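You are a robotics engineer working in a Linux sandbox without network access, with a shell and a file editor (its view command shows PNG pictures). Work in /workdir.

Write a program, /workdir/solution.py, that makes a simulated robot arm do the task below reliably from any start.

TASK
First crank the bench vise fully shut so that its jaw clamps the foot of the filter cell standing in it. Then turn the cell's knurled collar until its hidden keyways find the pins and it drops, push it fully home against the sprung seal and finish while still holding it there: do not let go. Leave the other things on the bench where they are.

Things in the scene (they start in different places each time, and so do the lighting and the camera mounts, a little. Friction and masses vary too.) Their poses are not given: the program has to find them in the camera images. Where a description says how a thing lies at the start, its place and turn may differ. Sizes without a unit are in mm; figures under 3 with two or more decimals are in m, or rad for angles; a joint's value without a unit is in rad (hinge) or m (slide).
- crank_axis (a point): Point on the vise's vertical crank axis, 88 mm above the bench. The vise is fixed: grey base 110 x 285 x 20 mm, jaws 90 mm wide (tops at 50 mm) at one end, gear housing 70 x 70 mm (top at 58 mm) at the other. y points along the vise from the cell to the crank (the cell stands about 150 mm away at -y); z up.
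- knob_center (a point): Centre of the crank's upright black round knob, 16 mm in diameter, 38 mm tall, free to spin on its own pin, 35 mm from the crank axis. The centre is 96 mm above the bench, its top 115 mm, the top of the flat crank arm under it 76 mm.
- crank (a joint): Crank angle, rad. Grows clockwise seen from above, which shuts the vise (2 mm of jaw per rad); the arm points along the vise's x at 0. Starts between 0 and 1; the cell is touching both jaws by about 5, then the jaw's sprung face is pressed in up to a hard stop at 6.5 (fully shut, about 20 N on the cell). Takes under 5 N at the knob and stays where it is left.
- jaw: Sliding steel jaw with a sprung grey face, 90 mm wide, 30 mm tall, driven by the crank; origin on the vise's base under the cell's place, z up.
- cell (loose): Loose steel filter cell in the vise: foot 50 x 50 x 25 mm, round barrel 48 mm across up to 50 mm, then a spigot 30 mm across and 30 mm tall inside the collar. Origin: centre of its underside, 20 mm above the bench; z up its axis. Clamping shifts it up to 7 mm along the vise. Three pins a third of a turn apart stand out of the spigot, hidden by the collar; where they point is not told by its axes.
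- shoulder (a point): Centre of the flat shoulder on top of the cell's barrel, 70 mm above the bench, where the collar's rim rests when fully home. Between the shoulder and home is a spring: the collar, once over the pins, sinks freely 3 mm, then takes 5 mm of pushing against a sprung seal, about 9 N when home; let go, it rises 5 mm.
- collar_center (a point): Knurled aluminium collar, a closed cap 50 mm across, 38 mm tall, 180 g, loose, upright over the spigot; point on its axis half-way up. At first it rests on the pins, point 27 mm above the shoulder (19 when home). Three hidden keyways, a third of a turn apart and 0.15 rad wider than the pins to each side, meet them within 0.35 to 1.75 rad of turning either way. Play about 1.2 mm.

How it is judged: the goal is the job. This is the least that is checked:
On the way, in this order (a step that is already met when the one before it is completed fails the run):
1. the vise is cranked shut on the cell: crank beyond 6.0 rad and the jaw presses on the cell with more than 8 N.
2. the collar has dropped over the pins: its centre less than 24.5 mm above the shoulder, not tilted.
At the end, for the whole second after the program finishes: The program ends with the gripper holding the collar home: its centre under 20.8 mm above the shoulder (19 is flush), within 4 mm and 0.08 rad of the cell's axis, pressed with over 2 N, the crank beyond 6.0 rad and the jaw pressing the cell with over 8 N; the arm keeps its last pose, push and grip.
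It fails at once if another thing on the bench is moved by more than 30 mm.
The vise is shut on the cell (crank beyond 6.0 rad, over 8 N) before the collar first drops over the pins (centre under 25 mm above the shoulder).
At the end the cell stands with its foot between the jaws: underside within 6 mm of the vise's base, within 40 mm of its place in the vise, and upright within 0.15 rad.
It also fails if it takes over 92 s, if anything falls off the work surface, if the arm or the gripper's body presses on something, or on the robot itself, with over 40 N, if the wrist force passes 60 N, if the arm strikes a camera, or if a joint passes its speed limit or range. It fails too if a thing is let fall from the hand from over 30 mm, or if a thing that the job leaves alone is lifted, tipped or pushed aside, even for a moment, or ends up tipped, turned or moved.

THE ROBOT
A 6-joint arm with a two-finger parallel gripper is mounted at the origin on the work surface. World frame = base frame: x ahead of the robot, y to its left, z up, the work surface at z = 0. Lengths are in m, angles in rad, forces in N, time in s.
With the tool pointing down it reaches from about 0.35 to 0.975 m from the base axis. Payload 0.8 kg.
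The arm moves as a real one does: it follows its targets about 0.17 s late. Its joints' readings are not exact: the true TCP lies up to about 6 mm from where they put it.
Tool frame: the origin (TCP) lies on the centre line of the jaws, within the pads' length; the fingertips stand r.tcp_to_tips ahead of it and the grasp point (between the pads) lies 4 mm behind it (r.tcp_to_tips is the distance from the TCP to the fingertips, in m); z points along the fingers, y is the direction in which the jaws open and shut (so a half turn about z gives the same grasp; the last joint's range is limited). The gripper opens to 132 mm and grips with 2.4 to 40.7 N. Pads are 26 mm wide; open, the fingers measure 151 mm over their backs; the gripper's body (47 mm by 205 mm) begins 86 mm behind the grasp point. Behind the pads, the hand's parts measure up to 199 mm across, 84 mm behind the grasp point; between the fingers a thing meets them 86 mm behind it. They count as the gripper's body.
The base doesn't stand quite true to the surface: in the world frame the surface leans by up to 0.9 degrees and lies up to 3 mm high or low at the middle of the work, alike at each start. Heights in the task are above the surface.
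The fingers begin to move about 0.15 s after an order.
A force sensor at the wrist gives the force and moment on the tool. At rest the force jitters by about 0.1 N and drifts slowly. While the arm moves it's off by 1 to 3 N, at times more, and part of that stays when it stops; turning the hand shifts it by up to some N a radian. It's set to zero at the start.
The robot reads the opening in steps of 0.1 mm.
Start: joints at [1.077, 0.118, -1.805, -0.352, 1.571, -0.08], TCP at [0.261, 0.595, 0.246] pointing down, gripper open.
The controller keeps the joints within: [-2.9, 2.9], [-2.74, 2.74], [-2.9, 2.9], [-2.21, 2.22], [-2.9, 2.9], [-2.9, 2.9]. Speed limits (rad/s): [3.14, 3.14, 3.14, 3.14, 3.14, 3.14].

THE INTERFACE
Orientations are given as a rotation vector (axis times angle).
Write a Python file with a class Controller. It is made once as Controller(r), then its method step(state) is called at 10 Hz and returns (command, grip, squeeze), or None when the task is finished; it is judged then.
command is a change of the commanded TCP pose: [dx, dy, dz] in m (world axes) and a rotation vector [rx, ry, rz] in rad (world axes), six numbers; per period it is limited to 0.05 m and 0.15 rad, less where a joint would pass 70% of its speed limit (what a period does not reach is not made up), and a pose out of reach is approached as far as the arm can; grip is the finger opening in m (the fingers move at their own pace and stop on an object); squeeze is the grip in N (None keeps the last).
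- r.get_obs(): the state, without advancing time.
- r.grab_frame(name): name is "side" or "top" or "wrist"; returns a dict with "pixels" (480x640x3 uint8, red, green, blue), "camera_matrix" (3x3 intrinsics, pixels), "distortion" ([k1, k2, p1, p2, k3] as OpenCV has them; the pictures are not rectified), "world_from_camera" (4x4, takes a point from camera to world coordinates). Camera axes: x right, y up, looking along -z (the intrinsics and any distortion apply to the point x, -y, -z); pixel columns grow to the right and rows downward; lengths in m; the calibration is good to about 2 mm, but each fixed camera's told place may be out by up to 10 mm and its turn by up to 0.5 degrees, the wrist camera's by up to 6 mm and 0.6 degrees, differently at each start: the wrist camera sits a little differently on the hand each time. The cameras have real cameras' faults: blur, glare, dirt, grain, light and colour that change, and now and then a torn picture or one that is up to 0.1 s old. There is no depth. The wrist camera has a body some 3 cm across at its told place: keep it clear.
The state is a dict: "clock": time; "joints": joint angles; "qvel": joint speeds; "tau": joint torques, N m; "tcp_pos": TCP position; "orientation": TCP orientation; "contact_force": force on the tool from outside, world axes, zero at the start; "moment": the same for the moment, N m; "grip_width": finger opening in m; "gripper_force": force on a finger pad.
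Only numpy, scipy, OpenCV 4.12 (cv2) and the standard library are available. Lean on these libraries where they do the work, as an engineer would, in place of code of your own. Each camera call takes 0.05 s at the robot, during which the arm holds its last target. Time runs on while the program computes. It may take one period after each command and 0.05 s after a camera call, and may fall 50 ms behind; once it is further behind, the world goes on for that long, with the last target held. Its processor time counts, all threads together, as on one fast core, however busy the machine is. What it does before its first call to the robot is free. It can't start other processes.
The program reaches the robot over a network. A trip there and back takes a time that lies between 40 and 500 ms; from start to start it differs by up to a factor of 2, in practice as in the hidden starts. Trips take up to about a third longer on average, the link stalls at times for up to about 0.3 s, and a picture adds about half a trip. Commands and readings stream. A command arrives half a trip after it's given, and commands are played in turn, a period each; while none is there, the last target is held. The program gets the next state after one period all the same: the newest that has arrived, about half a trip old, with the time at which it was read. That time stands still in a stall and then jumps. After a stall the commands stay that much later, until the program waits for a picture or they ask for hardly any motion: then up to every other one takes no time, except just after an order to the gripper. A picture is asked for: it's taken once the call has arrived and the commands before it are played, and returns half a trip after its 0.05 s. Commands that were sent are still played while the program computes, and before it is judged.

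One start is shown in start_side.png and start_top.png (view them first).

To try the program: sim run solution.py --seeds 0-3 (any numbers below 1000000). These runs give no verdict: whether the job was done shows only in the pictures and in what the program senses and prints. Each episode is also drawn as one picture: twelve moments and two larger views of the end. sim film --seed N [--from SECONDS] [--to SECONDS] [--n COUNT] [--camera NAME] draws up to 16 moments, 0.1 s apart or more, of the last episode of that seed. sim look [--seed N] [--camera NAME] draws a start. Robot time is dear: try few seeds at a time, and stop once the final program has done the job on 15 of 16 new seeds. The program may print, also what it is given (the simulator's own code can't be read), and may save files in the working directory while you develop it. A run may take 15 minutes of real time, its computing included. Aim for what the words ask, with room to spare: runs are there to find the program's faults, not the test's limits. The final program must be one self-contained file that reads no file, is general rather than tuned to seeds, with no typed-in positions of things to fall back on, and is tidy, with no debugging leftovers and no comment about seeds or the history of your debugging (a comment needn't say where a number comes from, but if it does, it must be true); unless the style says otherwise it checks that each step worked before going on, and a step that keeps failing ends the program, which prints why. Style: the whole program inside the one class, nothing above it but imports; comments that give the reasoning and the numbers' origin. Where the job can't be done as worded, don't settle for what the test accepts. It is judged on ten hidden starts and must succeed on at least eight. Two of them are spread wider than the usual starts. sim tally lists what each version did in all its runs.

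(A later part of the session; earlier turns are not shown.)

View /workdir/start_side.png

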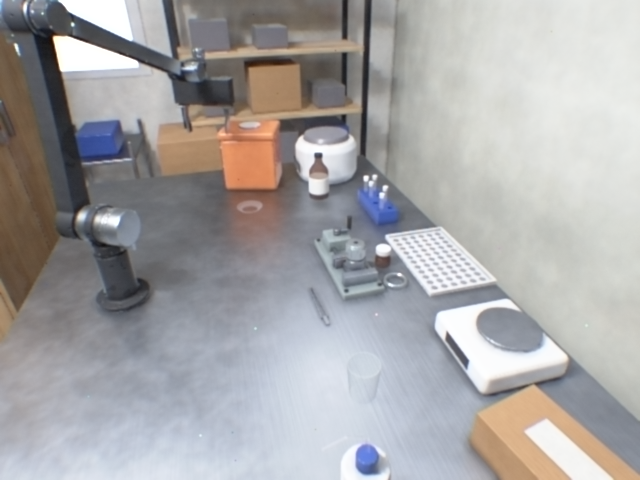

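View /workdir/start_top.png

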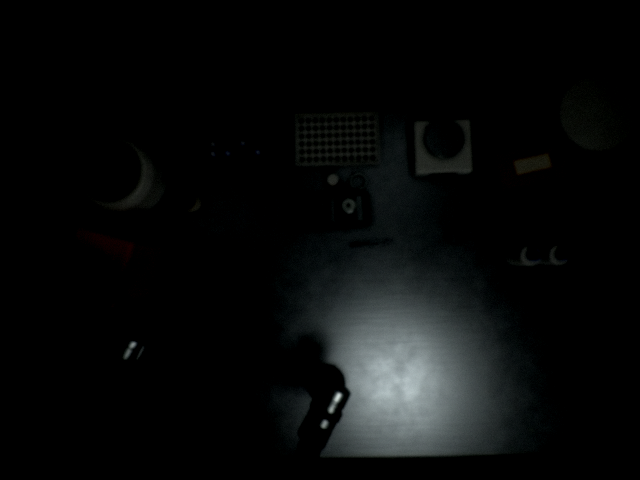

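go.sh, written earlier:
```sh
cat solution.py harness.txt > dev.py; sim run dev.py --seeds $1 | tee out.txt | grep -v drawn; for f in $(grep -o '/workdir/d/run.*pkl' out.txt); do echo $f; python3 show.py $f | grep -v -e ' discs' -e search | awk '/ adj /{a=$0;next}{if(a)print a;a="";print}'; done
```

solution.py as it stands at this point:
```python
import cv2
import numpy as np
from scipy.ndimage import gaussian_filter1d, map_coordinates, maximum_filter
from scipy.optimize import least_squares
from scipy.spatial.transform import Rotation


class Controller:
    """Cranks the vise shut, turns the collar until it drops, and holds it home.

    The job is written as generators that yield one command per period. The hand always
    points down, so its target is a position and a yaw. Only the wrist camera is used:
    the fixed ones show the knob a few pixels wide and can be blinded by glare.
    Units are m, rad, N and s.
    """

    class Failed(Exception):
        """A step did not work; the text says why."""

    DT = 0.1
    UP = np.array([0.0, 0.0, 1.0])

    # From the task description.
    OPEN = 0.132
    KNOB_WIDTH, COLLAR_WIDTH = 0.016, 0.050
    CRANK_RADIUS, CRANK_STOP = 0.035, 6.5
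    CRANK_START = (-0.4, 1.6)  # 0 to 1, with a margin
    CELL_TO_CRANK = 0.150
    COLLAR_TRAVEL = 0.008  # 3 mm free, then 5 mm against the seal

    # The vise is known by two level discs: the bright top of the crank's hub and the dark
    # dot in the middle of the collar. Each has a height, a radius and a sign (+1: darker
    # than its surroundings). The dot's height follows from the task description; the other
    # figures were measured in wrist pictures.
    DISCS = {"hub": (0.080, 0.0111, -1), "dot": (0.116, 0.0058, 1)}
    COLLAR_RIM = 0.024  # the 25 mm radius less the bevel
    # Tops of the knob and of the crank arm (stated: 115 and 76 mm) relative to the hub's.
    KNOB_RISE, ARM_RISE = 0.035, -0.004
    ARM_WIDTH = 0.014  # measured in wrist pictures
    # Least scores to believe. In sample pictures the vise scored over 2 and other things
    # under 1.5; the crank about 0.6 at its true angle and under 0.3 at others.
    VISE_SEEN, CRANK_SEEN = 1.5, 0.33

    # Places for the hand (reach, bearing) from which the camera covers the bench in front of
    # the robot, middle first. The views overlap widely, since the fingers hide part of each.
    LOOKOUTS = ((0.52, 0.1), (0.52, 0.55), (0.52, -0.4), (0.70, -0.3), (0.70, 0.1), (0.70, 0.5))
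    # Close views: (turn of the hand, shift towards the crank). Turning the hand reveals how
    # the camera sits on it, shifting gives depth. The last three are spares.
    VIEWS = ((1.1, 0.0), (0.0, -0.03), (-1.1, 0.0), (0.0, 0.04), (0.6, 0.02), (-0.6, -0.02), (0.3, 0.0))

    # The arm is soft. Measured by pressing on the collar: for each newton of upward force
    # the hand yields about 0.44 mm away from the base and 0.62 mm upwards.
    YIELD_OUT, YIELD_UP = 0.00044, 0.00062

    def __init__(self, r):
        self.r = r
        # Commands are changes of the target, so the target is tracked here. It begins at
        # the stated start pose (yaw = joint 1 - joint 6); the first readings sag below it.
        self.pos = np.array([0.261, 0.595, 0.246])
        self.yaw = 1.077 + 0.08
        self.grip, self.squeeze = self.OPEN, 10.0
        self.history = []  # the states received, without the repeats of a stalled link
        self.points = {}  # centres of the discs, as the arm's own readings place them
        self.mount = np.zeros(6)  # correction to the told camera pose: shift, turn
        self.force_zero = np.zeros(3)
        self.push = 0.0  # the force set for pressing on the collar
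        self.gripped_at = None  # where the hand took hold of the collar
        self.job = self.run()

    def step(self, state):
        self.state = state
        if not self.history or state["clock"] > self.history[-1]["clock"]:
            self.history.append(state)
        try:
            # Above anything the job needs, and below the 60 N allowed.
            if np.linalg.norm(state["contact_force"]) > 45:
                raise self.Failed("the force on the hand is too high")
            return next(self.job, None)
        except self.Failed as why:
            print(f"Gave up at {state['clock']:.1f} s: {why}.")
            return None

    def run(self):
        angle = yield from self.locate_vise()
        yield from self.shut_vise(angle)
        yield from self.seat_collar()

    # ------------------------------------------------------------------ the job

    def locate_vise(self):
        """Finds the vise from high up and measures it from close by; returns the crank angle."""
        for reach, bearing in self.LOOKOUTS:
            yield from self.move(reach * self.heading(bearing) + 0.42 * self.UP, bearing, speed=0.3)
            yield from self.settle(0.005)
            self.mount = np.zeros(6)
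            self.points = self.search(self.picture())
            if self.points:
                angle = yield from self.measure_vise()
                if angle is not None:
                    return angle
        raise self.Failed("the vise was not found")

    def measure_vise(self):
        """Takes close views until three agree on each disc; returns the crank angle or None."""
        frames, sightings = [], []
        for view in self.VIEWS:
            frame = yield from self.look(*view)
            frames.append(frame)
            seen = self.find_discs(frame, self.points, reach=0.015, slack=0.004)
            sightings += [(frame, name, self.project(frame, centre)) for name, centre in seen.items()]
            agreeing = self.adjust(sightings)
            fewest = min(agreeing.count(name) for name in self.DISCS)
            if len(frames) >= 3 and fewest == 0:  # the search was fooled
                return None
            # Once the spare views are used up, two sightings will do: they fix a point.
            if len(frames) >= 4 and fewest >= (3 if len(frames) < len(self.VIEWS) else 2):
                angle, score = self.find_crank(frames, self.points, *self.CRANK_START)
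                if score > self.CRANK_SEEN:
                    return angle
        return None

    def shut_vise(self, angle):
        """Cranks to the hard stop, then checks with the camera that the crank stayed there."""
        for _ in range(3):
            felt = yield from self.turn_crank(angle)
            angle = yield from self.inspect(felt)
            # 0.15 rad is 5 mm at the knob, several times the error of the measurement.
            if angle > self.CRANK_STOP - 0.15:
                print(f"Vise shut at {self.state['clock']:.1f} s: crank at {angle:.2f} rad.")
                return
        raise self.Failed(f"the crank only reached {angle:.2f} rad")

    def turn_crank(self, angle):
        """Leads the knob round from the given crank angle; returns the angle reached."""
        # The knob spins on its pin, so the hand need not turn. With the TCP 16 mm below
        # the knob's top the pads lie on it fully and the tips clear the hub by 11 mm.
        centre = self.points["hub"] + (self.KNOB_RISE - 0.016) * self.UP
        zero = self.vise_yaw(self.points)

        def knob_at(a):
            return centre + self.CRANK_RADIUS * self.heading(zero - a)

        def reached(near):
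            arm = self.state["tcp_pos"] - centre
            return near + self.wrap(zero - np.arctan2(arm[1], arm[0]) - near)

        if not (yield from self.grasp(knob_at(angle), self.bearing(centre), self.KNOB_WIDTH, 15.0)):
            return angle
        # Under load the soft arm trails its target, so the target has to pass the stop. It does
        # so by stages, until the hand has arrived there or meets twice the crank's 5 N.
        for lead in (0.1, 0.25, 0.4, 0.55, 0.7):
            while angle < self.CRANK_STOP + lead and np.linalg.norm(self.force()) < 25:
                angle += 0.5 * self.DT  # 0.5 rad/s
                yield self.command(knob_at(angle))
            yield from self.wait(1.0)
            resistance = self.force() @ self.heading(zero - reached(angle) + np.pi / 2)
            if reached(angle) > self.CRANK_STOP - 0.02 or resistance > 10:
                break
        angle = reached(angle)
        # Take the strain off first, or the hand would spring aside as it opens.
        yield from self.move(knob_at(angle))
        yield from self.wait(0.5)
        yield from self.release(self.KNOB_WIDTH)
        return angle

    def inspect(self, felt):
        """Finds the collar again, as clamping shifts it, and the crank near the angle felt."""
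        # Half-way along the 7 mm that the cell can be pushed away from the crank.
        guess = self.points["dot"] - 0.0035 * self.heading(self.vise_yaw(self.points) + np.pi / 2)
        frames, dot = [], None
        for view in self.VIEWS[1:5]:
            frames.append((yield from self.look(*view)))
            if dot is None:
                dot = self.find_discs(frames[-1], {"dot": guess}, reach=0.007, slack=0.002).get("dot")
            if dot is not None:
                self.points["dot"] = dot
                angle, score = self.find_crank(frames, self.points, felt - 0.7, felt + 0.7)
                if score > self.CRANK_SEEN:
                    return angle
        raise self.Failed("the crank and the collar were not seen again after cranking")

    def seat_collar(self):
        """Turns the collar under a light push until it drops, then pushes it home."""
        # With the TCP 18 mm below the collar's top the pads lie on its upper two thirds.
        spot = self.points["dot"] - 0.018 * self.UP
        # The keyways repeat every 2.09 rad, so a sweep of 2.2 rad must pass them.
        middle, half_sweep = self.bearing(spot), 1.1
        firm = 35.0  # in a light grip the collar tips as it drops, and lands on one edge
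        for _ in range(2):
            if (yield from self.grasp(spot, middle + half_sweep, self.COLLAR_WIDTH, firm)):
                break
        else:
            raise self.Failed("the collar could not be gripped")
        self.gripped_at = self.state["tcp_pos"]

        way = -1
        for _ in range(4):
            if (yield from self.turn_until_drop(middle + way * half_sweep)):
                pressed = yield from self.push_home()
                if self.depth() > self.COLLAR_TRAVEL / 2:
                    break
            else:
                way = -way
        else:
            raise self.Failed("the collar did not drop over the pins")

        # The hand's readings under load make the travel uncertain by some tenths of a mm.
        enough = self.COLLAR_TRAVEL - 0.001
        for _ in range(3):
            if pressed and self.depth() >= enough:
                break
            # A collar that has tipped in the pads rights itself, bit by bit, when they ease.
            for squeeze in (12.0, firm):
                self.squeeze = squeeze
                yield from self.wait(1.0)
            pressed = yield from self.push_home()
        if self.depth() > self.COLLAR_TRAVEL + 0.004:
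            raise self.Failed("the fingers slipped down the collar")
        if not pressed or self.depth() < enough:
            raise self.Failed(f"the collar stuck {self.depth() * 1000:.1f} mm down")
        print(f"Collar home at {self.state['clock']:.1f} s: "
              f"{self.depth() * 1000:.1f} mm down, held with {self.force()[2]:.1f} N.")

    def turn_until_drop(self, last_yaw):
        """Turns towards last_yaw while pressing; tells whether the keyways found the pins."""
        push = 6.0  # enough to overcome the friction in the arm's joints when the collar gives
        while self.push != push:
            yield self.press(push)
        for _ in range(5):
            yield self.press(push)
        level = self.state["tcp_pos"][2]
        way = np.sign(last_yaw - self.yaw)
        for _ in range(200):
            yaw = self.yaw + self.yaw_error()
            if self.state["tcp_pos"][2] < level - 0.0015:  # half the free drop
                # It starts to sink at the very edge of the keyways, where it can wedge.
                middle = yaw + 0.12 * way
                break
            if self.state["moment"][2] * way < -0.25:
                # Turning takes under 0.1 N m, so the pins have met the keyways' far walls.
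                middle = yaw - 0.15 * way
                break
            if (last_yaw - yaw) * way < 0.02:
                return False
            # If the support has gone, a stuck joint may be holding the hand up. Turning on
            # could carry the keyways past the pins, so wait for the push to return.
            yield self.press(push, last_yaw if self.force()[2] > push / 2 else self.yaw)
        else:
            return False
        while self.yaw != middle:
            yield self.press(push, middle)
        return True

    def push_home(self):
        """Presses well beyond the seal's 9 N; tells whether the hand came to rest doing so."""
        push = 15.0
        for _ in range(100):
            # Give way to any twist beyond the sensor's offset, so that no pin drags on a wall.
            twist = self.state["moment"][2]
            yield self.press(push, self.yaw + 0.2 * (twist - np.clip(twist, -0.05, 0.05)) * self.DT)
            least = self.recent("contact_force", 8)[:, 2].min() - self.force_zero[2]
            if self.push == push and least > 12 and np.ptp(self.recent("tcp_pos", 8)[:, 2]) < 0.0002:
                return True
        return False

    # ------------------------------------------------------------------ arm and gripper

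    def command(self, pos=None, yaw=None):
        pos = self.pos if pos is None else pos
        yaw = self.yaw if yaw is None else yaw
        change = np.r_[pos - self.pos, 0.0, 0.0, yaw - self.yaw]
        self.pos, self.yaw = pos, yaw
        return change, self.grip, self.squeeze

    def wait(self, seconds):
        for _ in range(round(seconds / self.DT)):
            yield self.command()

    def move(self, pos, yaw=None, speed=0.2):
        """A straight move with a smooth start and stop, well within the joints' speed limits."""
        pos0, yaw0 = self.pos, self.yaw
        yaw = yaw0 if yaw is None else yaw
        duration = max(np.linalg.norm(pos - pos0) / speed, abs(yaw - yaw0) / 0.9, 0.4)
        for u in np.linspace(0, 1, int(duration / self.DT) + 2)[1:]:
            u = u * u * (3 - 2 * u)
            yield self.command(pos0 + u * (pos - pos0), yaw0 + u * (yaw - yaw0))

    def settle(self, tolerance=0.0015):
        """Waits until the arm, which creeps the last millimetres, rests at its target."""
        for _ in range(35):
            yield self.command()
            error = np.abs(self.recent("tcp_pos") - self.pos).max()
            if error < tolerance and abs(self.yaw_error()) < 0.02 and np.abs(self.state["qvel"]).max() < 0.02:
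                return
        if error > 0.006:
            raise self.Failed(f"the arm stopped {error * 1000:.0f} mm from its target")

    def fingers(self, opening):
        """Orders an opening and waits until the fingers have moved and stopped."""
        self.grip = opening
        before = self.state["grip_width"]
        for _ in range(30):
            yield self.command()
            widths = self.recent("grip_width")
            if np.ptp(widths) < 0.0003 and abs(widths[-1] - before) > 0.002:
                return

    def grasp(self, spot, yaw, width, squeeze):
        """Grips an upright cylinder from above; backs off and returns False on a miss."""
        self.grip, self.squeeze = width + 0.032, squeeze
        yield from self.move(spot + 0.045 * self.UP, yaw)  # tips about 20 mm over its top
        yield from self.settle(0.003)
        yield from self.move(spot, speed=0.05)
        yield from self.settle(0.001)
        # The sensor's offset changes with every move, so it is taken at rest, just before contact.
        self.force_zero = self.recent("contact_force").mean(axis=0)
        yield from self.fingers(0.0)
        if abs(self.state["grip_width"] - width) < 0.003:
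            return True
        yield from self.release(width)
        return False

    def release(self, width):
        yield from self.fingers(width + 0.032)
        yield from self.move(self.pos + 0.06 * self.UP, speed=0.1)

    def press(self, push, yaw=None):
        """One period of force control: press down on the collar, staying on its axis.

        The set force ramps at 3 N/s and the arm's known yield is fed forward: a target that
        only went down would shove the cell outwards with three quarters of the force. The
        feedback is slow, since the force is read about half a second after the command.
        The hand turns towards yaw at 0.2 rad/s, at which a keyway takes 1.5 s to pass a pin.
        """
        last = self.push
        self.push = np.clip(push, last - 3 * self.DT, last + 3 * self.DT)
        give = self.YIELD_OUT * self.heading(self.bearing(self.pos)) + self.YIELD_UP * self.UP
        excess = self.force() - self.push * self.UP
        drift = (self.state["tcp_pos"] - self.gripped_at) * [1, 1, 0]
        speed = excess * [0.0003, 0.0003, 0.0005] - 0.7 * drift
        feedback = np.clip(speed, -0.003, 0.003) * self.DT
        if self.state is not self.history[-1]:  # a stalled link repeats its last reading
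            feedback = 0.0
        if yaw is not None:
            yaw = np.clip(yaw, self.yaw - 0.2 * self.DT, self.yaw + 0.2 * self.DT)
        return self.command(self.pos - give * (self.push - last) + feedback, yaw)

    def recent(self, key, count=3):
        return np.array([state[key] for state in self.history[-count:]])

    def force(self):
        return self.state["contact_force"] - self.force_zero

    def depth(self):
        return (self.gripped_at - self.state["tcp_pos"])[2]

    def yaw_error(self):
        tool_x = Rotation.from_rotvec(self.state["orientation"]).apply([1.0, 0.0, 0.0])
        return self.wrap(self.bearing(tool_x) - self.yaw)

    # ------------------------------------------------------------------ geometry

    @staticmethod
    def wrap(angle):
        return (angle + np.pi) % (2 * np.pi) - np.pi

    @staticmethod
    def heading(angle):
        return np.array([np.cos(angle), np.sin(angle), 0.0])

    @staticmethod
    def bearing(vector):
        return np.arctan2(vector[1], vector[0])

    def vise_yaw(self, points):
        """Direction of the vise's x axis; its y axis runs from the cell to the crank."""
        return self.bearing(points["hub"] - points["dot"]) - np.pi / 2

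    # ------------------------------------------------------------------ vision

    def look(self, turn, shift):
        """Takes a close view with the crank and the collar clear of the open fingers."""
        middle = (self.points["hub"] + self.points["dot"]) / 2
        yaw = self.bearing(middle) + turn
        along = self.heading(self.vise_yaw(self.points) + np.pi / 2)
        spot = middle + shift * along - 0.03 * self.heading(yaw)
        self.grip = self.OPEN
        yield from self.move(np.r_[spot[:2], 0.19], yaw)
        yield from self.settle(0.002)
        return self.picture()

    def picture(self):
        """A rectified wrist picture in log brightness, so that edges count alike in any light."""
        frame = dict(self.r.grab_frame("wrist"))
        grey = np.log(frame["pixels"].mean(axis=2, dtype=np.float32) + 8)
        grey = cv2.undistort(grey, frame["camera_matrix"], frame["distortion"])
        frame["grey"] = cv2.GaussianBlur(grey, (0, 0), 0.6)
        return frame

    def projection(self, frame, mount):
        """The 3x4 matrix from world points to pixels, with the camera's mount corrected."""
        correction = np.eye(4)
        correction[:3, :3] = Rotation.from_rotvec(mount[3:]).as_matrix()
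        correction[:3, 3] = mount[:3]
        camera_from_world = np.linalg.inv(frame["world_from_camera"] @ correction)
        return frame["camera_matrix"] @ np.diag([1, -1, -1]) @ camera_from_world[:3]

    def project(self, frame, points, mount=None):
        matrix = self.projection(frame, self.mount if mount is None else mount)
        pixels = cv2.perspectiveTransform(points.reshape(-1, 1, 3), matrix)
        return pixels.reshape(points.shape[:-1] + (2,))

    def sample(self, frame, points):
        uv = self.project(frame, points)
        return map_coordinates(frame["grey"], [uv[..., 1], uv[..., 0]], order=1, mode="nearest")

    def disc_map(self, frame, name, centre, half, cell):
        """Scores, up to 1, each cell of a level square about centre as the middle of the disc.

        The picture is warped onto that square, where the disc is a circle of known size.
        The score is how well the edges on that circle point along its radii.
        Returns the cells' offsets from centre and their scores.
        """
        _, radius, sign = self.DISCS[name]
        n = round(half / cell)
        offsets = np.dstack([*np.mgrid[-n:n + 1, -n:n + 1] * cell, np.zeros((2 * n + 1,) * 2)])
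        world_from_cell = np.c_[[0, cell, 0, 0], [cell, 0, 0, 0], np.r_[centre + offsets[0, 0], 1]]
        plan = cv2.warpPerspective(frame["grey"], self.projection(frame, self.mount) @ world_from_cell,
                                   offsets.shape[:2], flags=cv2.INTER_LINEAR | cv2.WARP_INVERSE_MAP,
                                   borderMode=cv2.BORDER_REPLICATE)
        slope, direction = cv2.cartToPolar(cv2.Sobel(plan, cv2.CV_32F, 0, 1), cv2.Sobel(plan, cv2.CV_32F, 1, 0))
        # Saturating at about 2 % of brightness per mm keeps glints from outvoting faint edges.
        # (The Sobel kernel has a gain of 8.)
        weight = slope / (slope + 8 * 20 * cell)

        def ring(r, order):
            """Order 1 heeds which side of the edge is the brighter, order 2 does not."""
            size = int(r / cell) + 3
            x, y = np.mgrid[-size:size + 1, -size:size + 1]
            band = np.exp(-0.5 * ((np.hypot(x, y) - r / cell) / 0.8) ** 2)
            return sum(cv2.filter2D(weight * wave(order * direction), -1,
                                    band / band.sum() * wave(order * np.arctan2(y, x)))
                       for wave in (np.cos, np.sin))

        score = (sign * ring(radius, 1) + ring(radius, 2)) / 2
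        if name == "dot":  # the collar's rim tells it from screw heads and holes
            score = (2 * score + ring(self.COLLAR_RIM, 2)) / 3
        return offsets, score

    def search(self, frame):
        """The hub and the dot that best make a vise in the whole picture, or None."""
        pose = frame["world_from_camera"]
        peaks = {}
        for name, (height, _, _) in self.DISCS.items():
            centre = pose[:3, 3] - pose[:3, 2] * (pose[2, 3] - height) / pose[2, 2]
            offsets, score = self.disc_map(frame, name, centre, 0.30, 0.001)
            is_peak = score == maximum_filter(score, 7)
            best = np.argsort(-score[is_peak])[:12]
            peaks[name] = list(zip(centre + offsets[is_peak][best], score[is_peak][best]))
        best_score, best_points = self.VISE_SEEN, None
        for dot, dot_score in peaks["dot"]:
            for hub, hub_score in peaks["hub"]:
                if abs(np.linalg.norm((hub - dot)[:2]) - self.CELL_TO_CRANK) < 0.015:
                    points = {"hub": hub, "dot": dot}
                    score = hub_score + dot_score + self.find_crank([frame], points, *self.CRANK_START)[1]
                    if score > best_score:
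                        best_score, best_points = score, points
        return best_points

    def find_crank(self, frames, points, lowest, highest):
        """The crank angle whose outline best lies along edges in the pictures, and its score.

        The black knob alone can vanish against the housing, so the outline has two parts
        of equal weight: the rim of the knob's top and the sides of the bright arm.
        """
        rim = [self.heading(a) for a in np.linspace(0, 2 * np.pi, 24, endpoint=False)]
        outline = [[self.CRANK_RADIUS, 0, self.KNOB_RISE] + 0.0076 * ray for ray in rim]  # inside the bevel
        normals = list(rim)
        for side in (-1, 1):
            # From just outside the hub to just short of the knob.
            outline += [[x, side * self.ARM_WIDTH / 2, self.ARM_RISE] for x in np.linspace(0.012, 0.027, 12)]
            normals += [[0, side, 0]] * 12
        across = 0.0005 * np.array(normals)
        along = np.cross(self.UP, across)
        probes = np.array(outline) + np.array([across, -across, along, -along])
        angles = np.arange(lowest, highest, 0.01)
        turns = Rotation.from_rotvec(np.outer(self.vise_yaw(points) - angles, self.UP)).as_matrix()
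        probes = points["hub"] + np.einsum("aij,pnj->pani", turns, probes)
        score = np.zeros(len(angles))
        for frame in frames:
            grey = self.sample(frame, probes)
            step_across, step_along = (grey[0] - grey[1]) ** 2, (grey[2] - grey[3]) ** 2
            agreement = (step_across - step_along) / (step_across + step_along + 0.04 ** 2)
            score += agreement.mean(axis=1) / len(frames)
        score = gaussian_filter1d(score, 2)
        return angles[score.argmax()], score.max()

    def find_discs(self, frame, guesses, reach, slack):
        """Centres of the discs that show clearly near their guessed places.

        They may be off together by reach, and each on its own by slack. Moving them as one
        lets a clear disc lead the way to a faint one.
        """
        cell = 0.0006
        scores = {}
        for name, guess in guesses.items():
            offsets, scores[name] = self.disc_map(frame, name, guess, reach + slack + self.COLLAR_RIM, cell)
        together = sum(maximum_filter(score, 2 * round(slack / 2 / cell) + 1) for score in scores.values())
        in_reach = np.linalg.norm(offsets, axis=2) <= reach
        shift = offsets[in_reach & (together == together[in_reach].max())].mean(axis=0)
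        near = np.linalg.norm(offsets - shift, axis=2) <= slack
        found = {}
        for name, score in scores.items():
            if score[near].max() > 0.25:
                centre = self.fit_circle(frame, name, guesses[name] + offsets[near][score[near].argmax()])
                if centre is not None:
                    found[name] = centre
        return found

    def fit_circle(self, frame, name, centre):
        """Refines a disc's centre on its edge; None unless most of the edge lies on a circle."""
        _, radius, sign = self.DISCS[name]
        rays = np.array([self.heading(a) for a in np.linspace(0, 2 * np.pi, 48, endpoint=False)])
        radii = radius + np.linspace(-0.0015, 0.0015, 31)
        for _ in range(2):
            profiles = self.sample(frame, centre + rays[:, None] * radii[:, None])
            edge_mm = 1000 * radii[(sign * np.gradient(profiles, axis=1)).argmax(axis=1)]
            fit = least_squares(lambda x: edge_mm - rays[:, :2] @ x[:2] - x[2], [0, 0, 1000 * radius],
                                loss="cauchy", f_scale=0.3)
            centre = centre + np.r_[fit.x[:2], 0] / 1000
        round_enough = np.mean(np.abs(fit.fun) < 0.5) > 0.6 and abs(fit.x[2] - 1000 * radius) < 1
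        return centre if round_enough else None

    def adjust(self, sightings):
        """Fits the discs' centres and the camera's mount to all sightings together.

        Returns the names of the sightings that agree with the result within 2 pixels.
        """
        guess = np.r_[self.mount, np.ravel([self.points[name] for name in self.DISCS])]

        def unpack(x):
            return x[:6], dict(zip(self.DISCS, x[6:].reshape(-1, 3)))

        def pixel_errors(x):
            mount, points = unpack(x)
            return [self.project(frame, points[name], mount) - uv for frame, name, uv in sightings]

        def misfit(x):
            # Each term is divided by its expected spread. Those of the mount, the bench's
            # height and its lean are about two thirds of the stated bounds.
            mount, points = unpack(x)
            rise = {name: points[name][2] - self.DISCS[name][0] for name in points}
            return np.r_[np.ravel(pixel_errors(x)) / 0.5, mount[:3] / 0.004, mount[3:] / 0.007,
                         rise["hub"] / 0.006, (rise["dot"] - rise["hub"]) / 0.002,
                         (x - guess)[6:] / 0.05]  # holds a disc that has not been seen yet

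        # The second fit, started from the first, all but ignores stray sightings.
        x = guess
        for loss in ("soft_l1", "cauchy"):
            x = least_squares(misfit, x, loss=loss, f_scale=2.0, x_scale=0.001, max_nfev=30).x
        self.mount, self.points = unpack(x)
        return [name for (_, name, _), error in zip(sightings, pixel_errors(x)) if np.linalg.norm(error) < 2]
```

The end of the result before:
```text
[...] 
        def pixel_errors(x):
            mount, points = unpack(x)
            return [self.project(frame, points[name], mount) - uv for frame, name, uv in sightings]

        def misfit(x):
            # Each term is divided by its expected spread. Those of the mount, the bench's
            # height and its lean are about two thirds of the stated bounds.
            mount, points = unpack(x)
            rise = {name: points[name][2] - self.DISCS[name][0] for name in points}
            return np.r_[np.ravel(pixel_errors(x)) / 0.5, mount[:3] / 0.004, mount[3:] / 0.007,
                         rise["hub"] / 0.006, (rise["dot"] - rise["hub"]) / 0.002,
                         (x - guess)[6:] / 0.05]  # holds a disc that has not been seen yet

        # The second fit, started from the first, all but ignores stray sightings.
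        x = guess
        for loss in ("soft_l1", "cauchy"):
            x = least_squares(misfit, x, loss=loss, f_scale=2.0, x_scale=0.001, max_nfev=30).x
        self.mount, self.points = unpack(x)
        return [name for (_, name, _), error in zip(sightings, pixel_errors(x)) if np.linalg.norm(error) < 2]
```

```bash
cd /workdir; python3 - <<'E'
s=open('solution.py').read()
def rep(a,b):
    global s
    assert s.count(a)==1,a
    s=s.replace(a,b)
rep("# It starts to sink at the very edge of the keyways, where it can wedge.","# It sinks at the very edge of the 0.3 rad of play, where the pins would drag.")
rep('''        speed = excess *''','''        # At the arm's roughly 3 N/mm, these gains correct an error in about a second.
        speed = excess *''')
rep('''        self.history = []  #''','''        self.state = None
        self.history = []  #''')
rep('''            score += agreement''','''            score += agreement''')
rep('''            agreement = (''','''            # +1 on an edge along the outline, -1 on one across it; steps under 4 % count little.
            agreement = (''')
open('solution.py','w').write(s)
E
sim run solution.py --seeds 100-107
```

```text
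seed 100: ran (50.64 s, 0.18 s of it while the program computed)
  peaks (forces smoothed over 0.04 s; joint_speed as a share of its limit): {'wrist_N': 17.25, 'joint_speed': 0.45}
  printed:
    Vise shut at 30.2 s: crank at 6.51 rad.
    Collar home at 49.2 s: 7.9 mm down, held with 16.2 N.
seed 101: ran (52.68 s, 0.15 s of it while the program computed)
  peaks (forces smoothed over 0.04 s; joint_speed as a share of its limit): {'wrist_N': 16.06, 'joint_speed': 0.45}
  printed:
    Vise shut at 33.8 s: crank at 6.53 rad.
    Collar home at 51.3 s: 7.8 mm down, held with 15.4 N.
seed 102: ran (51.37 s, 0.14 s of it while the program computed)
  peaks (forces smoothed over 0.04 s; joint_speed as a share of its limit): {'wrist_N': 18.33, 'joint_speed': 0.45}
  printed:
    Vise shut at 32.7 s: crank at 6.48 rad.
    Collar home at 49.9 s: 7.9 mm down, held with 17.6 N.
seed 103: ran (54.37 s, 0.17 s of it while the program computed)
  peaks (forces smoothed over 0.04 s; joint_speed as a share of its limit): {'wrist_N': 17.02, 'joint_speed': 0.45}
  printed:
    Vise shut at 34.9 s: crank at 6.48 rad.
    Collar home at 53.0 s: 7.8 mm down, held with 15.0 N.
seed 104: ran (47.78 s, 0.13 s of it while the program computed)
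  peaks (forces smoothed over 0.04 s; joint_speed as a share of its limit): {'wrist_N': 19.12, 'joint_speed': 0.44}
  printed:
    Vise shut at 31.5 s: crank at 6.52 rad.
    Collar home at 46.3 s: 7.7 mm down, held with 17.5 N.
seed 105: ran (51.84 s, 0.14 s of it while the program computed)
  peaks (forces smoothed over 0.04 s; joint_speed as a share of its limit): {'wrist_N': 23.85, 'joint_speed': 0.44}
  printed:
    Vise shut at 33.2 s: crank at 6.49 rad.
    Collar home at 50.5 s: 7.8 mm down, held with 18.0 N.
seed 106: ran (52.12 s, 0.17 s of it while the program computed)
  peaks (forces smoothed over 0.04 s; joint_speed as a share of its limit): {'wrist_N': 17.2, 'joint_speed': 0.45}
  printed:
    Vise shut at 31.3 s: crank at 6.49 rad.
    Collar home at 50.7 s: 7.9 mm down, held with 17.3 N.
seed 107: ran (50.04 s, 0.15 s of it while the program computed)
  peaks (forces smoothed over 0.04 s; joint_speed as a share of its limit): {'wrist_N': 17.01, 'joint_speed': 0.45}
  printed:
    Vise shut at 34.2 s: crank at 6.47 rad.
    Collar home at 48.6 s: 7.6 mm down, held with 15.6 N.
seed 100 drawn, picture: /workdir/pics/film_33_100.png
seed 101 drawn, picture: /workdir/pics/film_33_101.png
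seed 102 drawn, picture: /workdir/pics/film_33_102.png
seed 103 drawn, picture: /workdir/pics/film_33_103.png
seed 104 drawn, picture: /workdir/pics/film_33_104.png
seed 105 drawn, picture: /workdir/pics/film_33_105.png
seed 106 drawn, picture: /workdir/pics/film_33_106.png
seed 107 drawn, picture: /workdir/pics/film_33_107.png
8 run
```

```bash
cd /workdir; sim run solution.py --seeds 108-115 | grep -v drawn; python3 - <<'E'
import cv2,glob,numpy as np
fs=[sorted(glob.glob(f'pics/film_*_{s}.png'))[-1] for s in range(100,116)]
ims=[cv2.resize(cv2.imread(f)[675:,:600],(480,360),interpolation=cv2.INTER_AREA) for f in fs]
cv2.imwrite('m0.png',np.vstack([np.hstack(ims[i:i+4]) for i in range(0,16,4)]))
ims=[cv2.resize(cv2.imread(f)[745:985,740:1060],(480,360),interpolation=cv2.INTER_CUBIC) for f in fs]
cv2.imwrite('m1.png',np.vstack([np.hstack(ims[i:i+4]) for i in range(0,16,4)]))
E
```

View /workdir/m0.png

View /workdir/m1.png

```text
seed 108: ran (50.73 s, 0.18 s of it while the program computed)
  peaks (forces smoothed over 0.04 s; joint_speed as a share of its limit): {'wrist_N': 22.22, 'joint_speed': 0.45}
  printed:
    Vise shut at 33.6 s: crank at 6.48 rad.
    Collar home at 49.3 s: 7.7 mm down, held with 15.7 N.
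seed 109: ran (48.96 s, 0.32 s of it while the program computed)
  peaks (forces smoothed over 0.04 s; joint_speed as a share of its limit): {'wrist_N': 25.87, 'joint_speed': 0.44}
  printed:
    Vise shut at 34.5 s: crank at 6.47 rad.
    Collar home at 47.6 s: 7.8 mm down, held with 14.2 N.
seed 110: ran (51.93 s, 0.17 s of it while the program computed)
  peaks (forces smoothed over 0.04 s; joint_speed as a share of its limit): {'wrist_N': 18.88, 'joint_speed': 0.44}
  printed:
    Vise shut at 33.8 s: crank at 6.51 rad.
    Collar home at 50.5 s: 7.9 mm down, held with 17.7 N.
seed 111: ran (52.93 s, 0.14 s of it while the program computed)
  peaks (forces smoothed over 0.04 s; joint_speed as a share of its limit): {'wrist_N': 24.41, 'joint_speed': 0.44}
  printed:
    Vise shut at 33.9 s: crank at 6.46 rad.
    Collar home at 51.5 s: 7.9 mm down, held with 17.6 N.
seed 112: ran (50.34 s, 0.17 s of it while the program computed)
  peaks (forces smoothed over 0.04 s; joint_speed as a share of its limit): {'wrist_N': 19.27, 'joint_speed': 0.44}
  printed:
    Vise shut at 33.6 s: crank at 6.50 rad.
    Collar home at 48.9 s: 7.8 mm down, held with 17.7 N.
seed 113: ran (48.28 s, 0.15 s of it while the program computed)
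  peaks (forces smoothed over 0.04 s; joint_speed as a share of its limit): {'wrist_N': 18.62, 'joint_speed': 0.44}
  printed:
    Vise shut at 32.2 s: crank at 6.50 rad.
    Collar home at 46.9 s: 7.7 mm down, held with 16.8 N.
seed 114: ran (55.4 s, 0.18 s of it while the program computed)
  peaks (forces smoothed over 0.04 s; joint_speed as a share of its limit): {'wrist_N': 16.63, 'joint_speed': 0.44}
  printed:
    Vise shut at 35.6 s: crank at 6.49 rad.
    Collar home at 54.0 s: 7.8 mm down, held with 16.5 N.
seed 115: ran (53.85 s, 0.24 s of it while the program computed)
  peaks (forces smoothed over 0.04 s; joint_speed as a share of its limit): {'wrist_N': 17.59, 'joint_speed': 0.44}
  printed:
    Vise shut at 35.8 s: crank at 6.47 rad.
    Collar home at 52.4 s: 7.8 mm down, held with 15.5 N.
8 run
```

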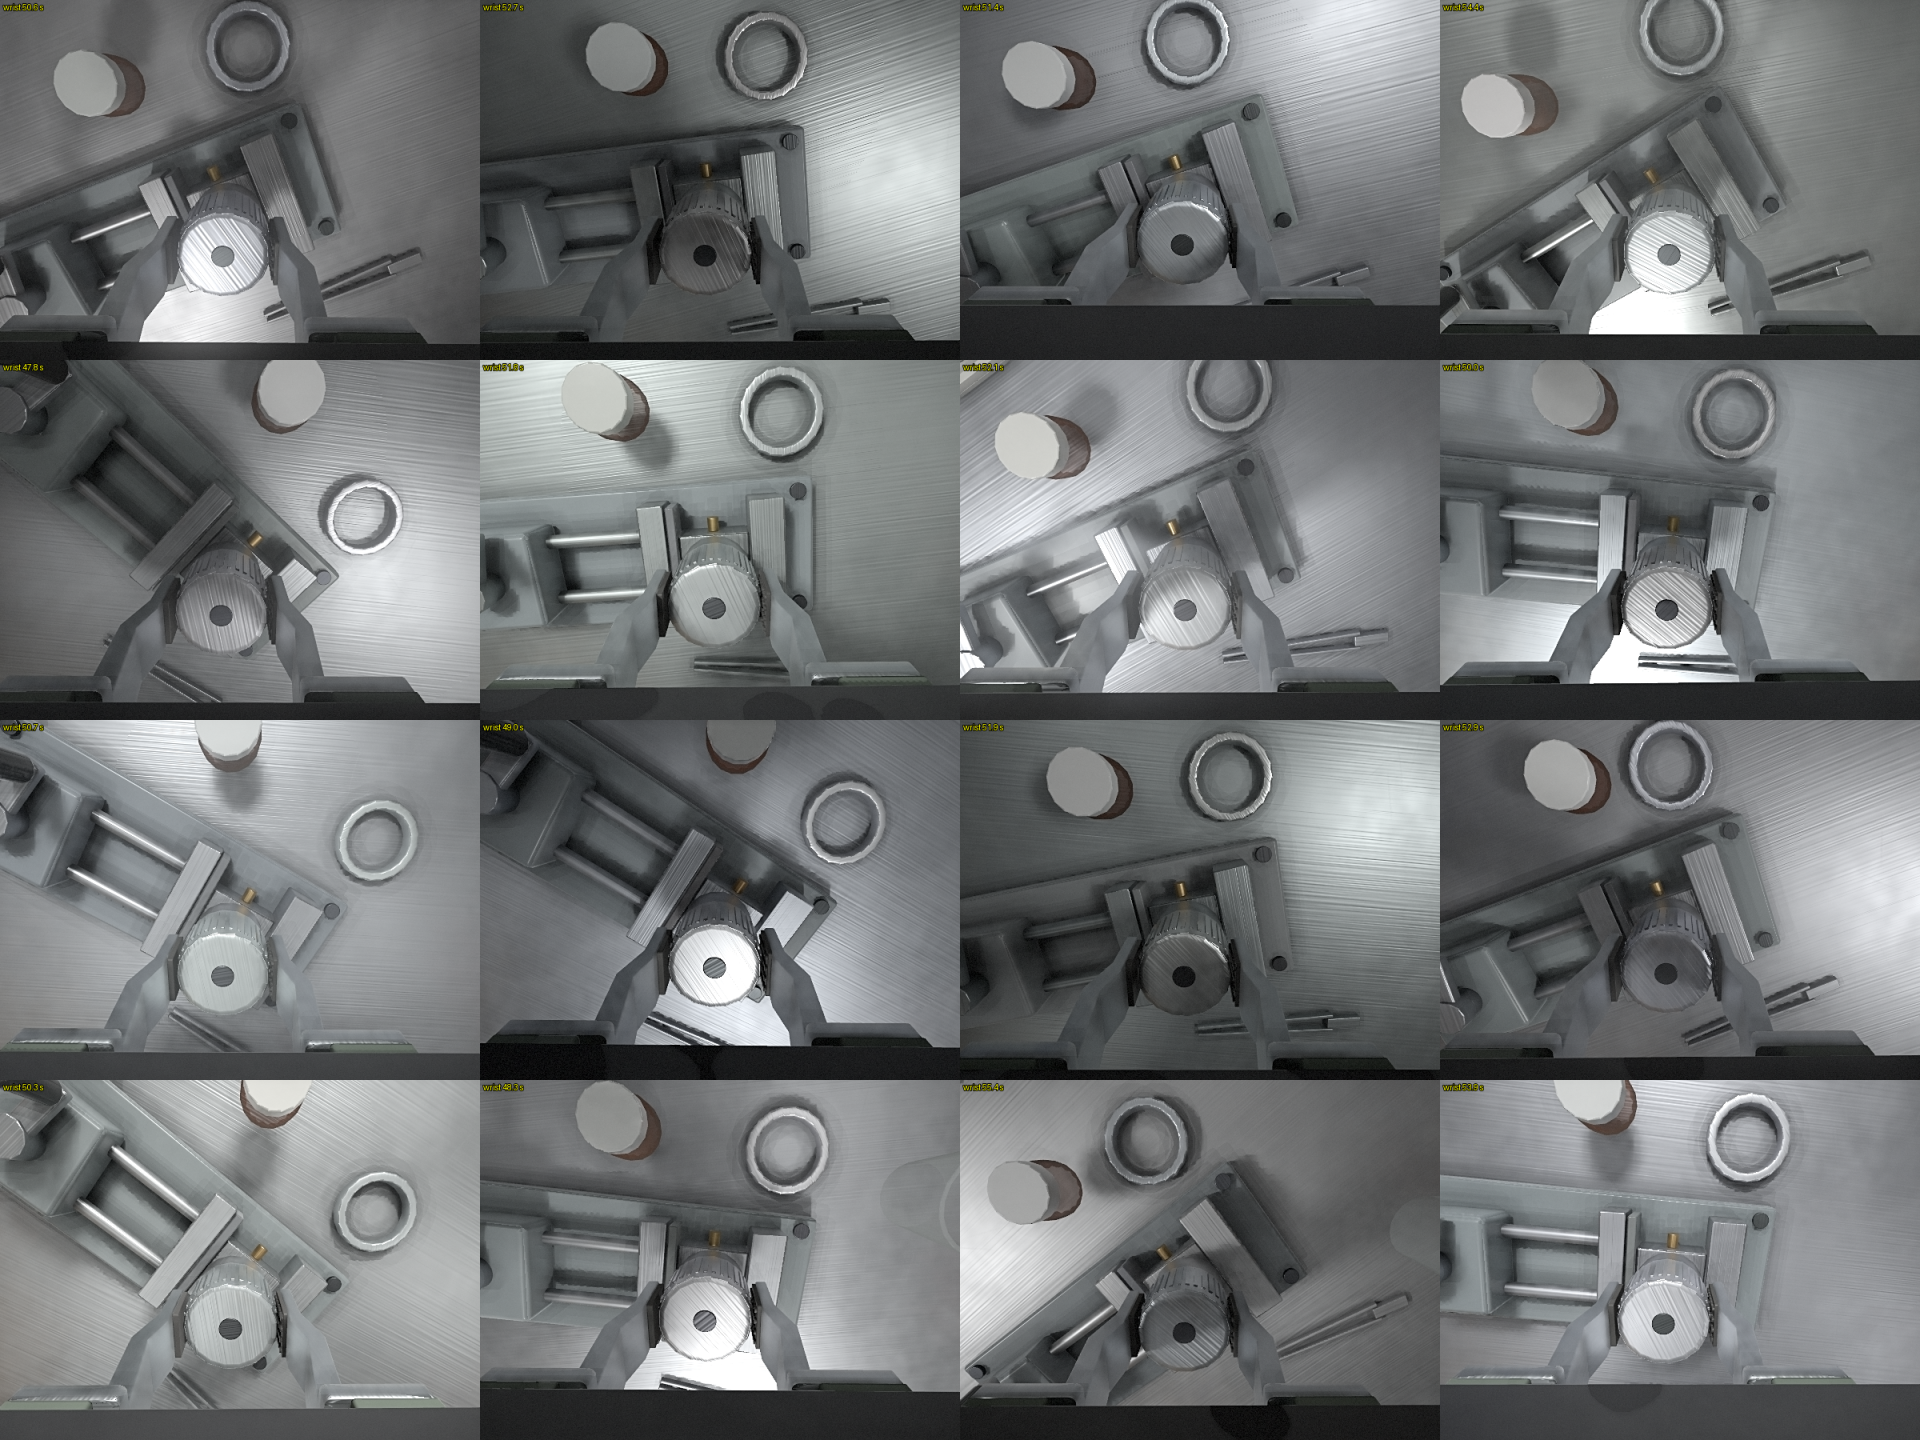

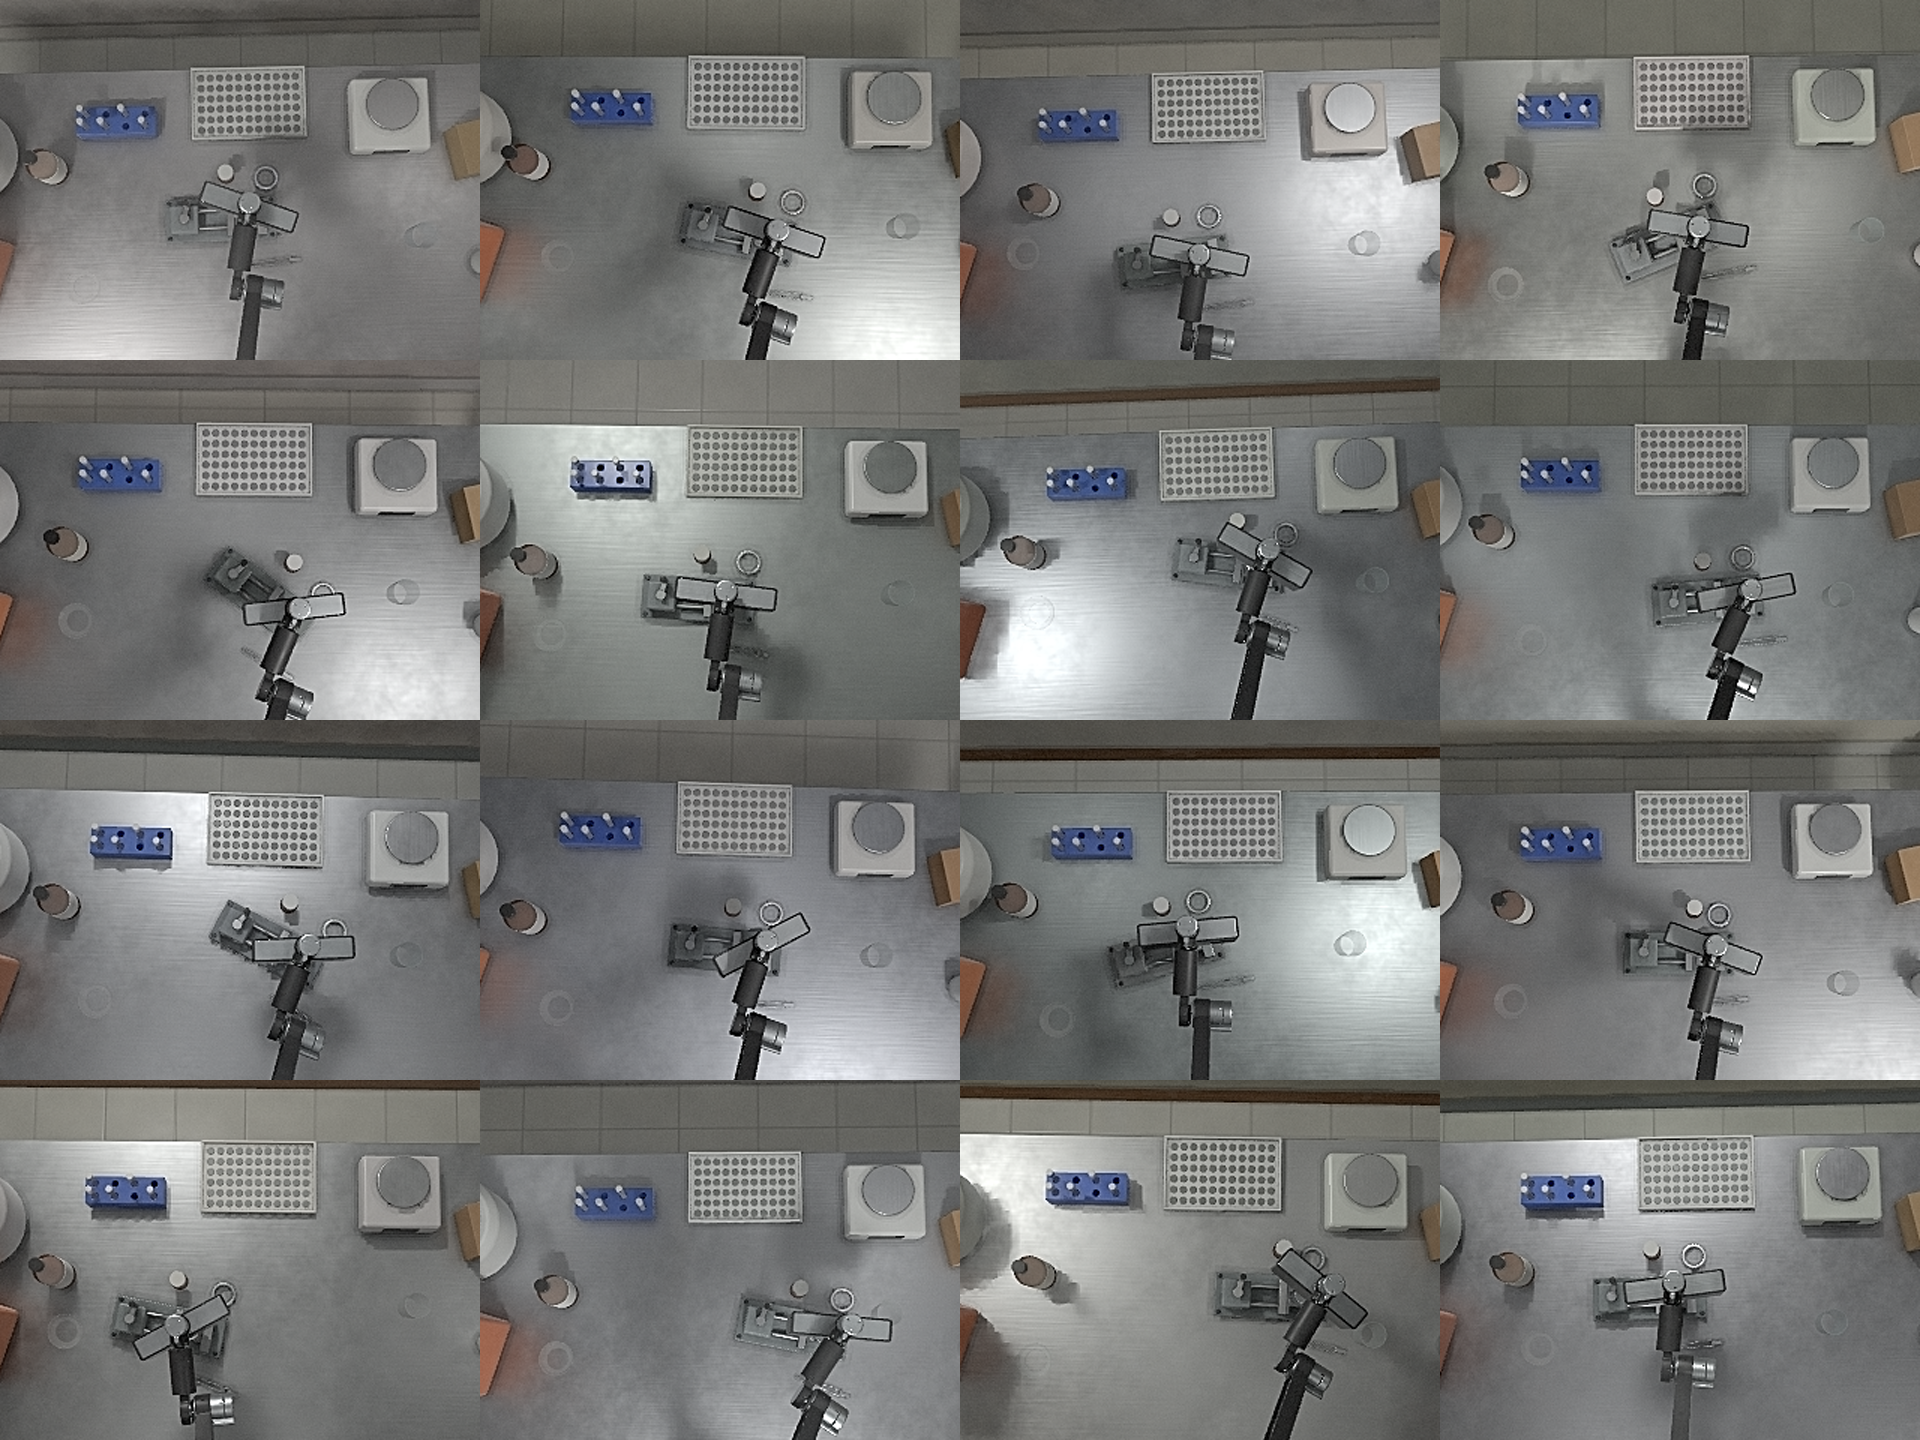

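```bash
cd /workdir; sim tally; mkdir -p dev_files; mv d ex0.py ex1.py v?.py t1.py dev*.py sol_dbg.py harness.txt diag.txt show.py fr.py cr.py asp.py mont.py go.sh out.txt m?.png dev_files/; rm -rf __pycache__; ls; grep -n -i -e seed -e dbg -e 'open(' solution.py
```

```text
version 1, ex0.py: 1 runs, on seeds 0; peak wrist force 1 N, highest fall 0 mm, largest shift of a thing to be left alone 0 mm
version 2, ex1.py: 2 runs, on seeds 0-1; peak wrist force 2 N, highest fall 0 mm, largest shift of a thing to be left alone 0 mm
version 3, dev.py: 1 runs, on seeds 2; peak wrist force 22 N, highest fall 0 mm, largest shift of a thing to be left alone 0 mm
version 4, dev.py: 4 runs, on seeds 3-6; peak wrist force 20 N, highest fall 0 mm, largest shift of a thing to be left alone 0 mm
version 5, dev.py: 6 runs, on seeds 5,7-11; peak wrist force 28 N, highest fall 0 mm, largest shift of a thing to be left alone 0 mm
version 6, dev.py: 4 runs, on seeds 5,8-9,11; peak wrist force 19 N, highest fall 0 mm, largest shift of a thing to be left alone 0 mm
version 7, dev2.py: 1 runs, on seeds 9; peak wrist force 19 N, highest fall 0 mm, largest shift of a thing to be left alone 0 mm
version 8, dev.py: 4 runs, on seeds 3,6,9,11; peak wrist force 20 N, highest fall 0 mm, largest shift of a thing to be left alone 0 mm
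version 9, dev2.py: 1 runs, on seeds 9; peak wrist force 16 N, highest fall 0 mm, largest shift of a thing to be left alone 0 mm
version 10, dev2.py: 1 runs, on seeds 9; peak wrist force 16 N, highest fall 0 mm, largest shift of a thing to be left alone 0 mm
version 11, solution.py as it stands: 16 runs, on seeds 100-115; peak wrist force 26 N, highest fall 0 mm, largest shift of a thing to be left alone 0 mm
dev_files
pics
solution.py
start_side.png
start_top.png
```

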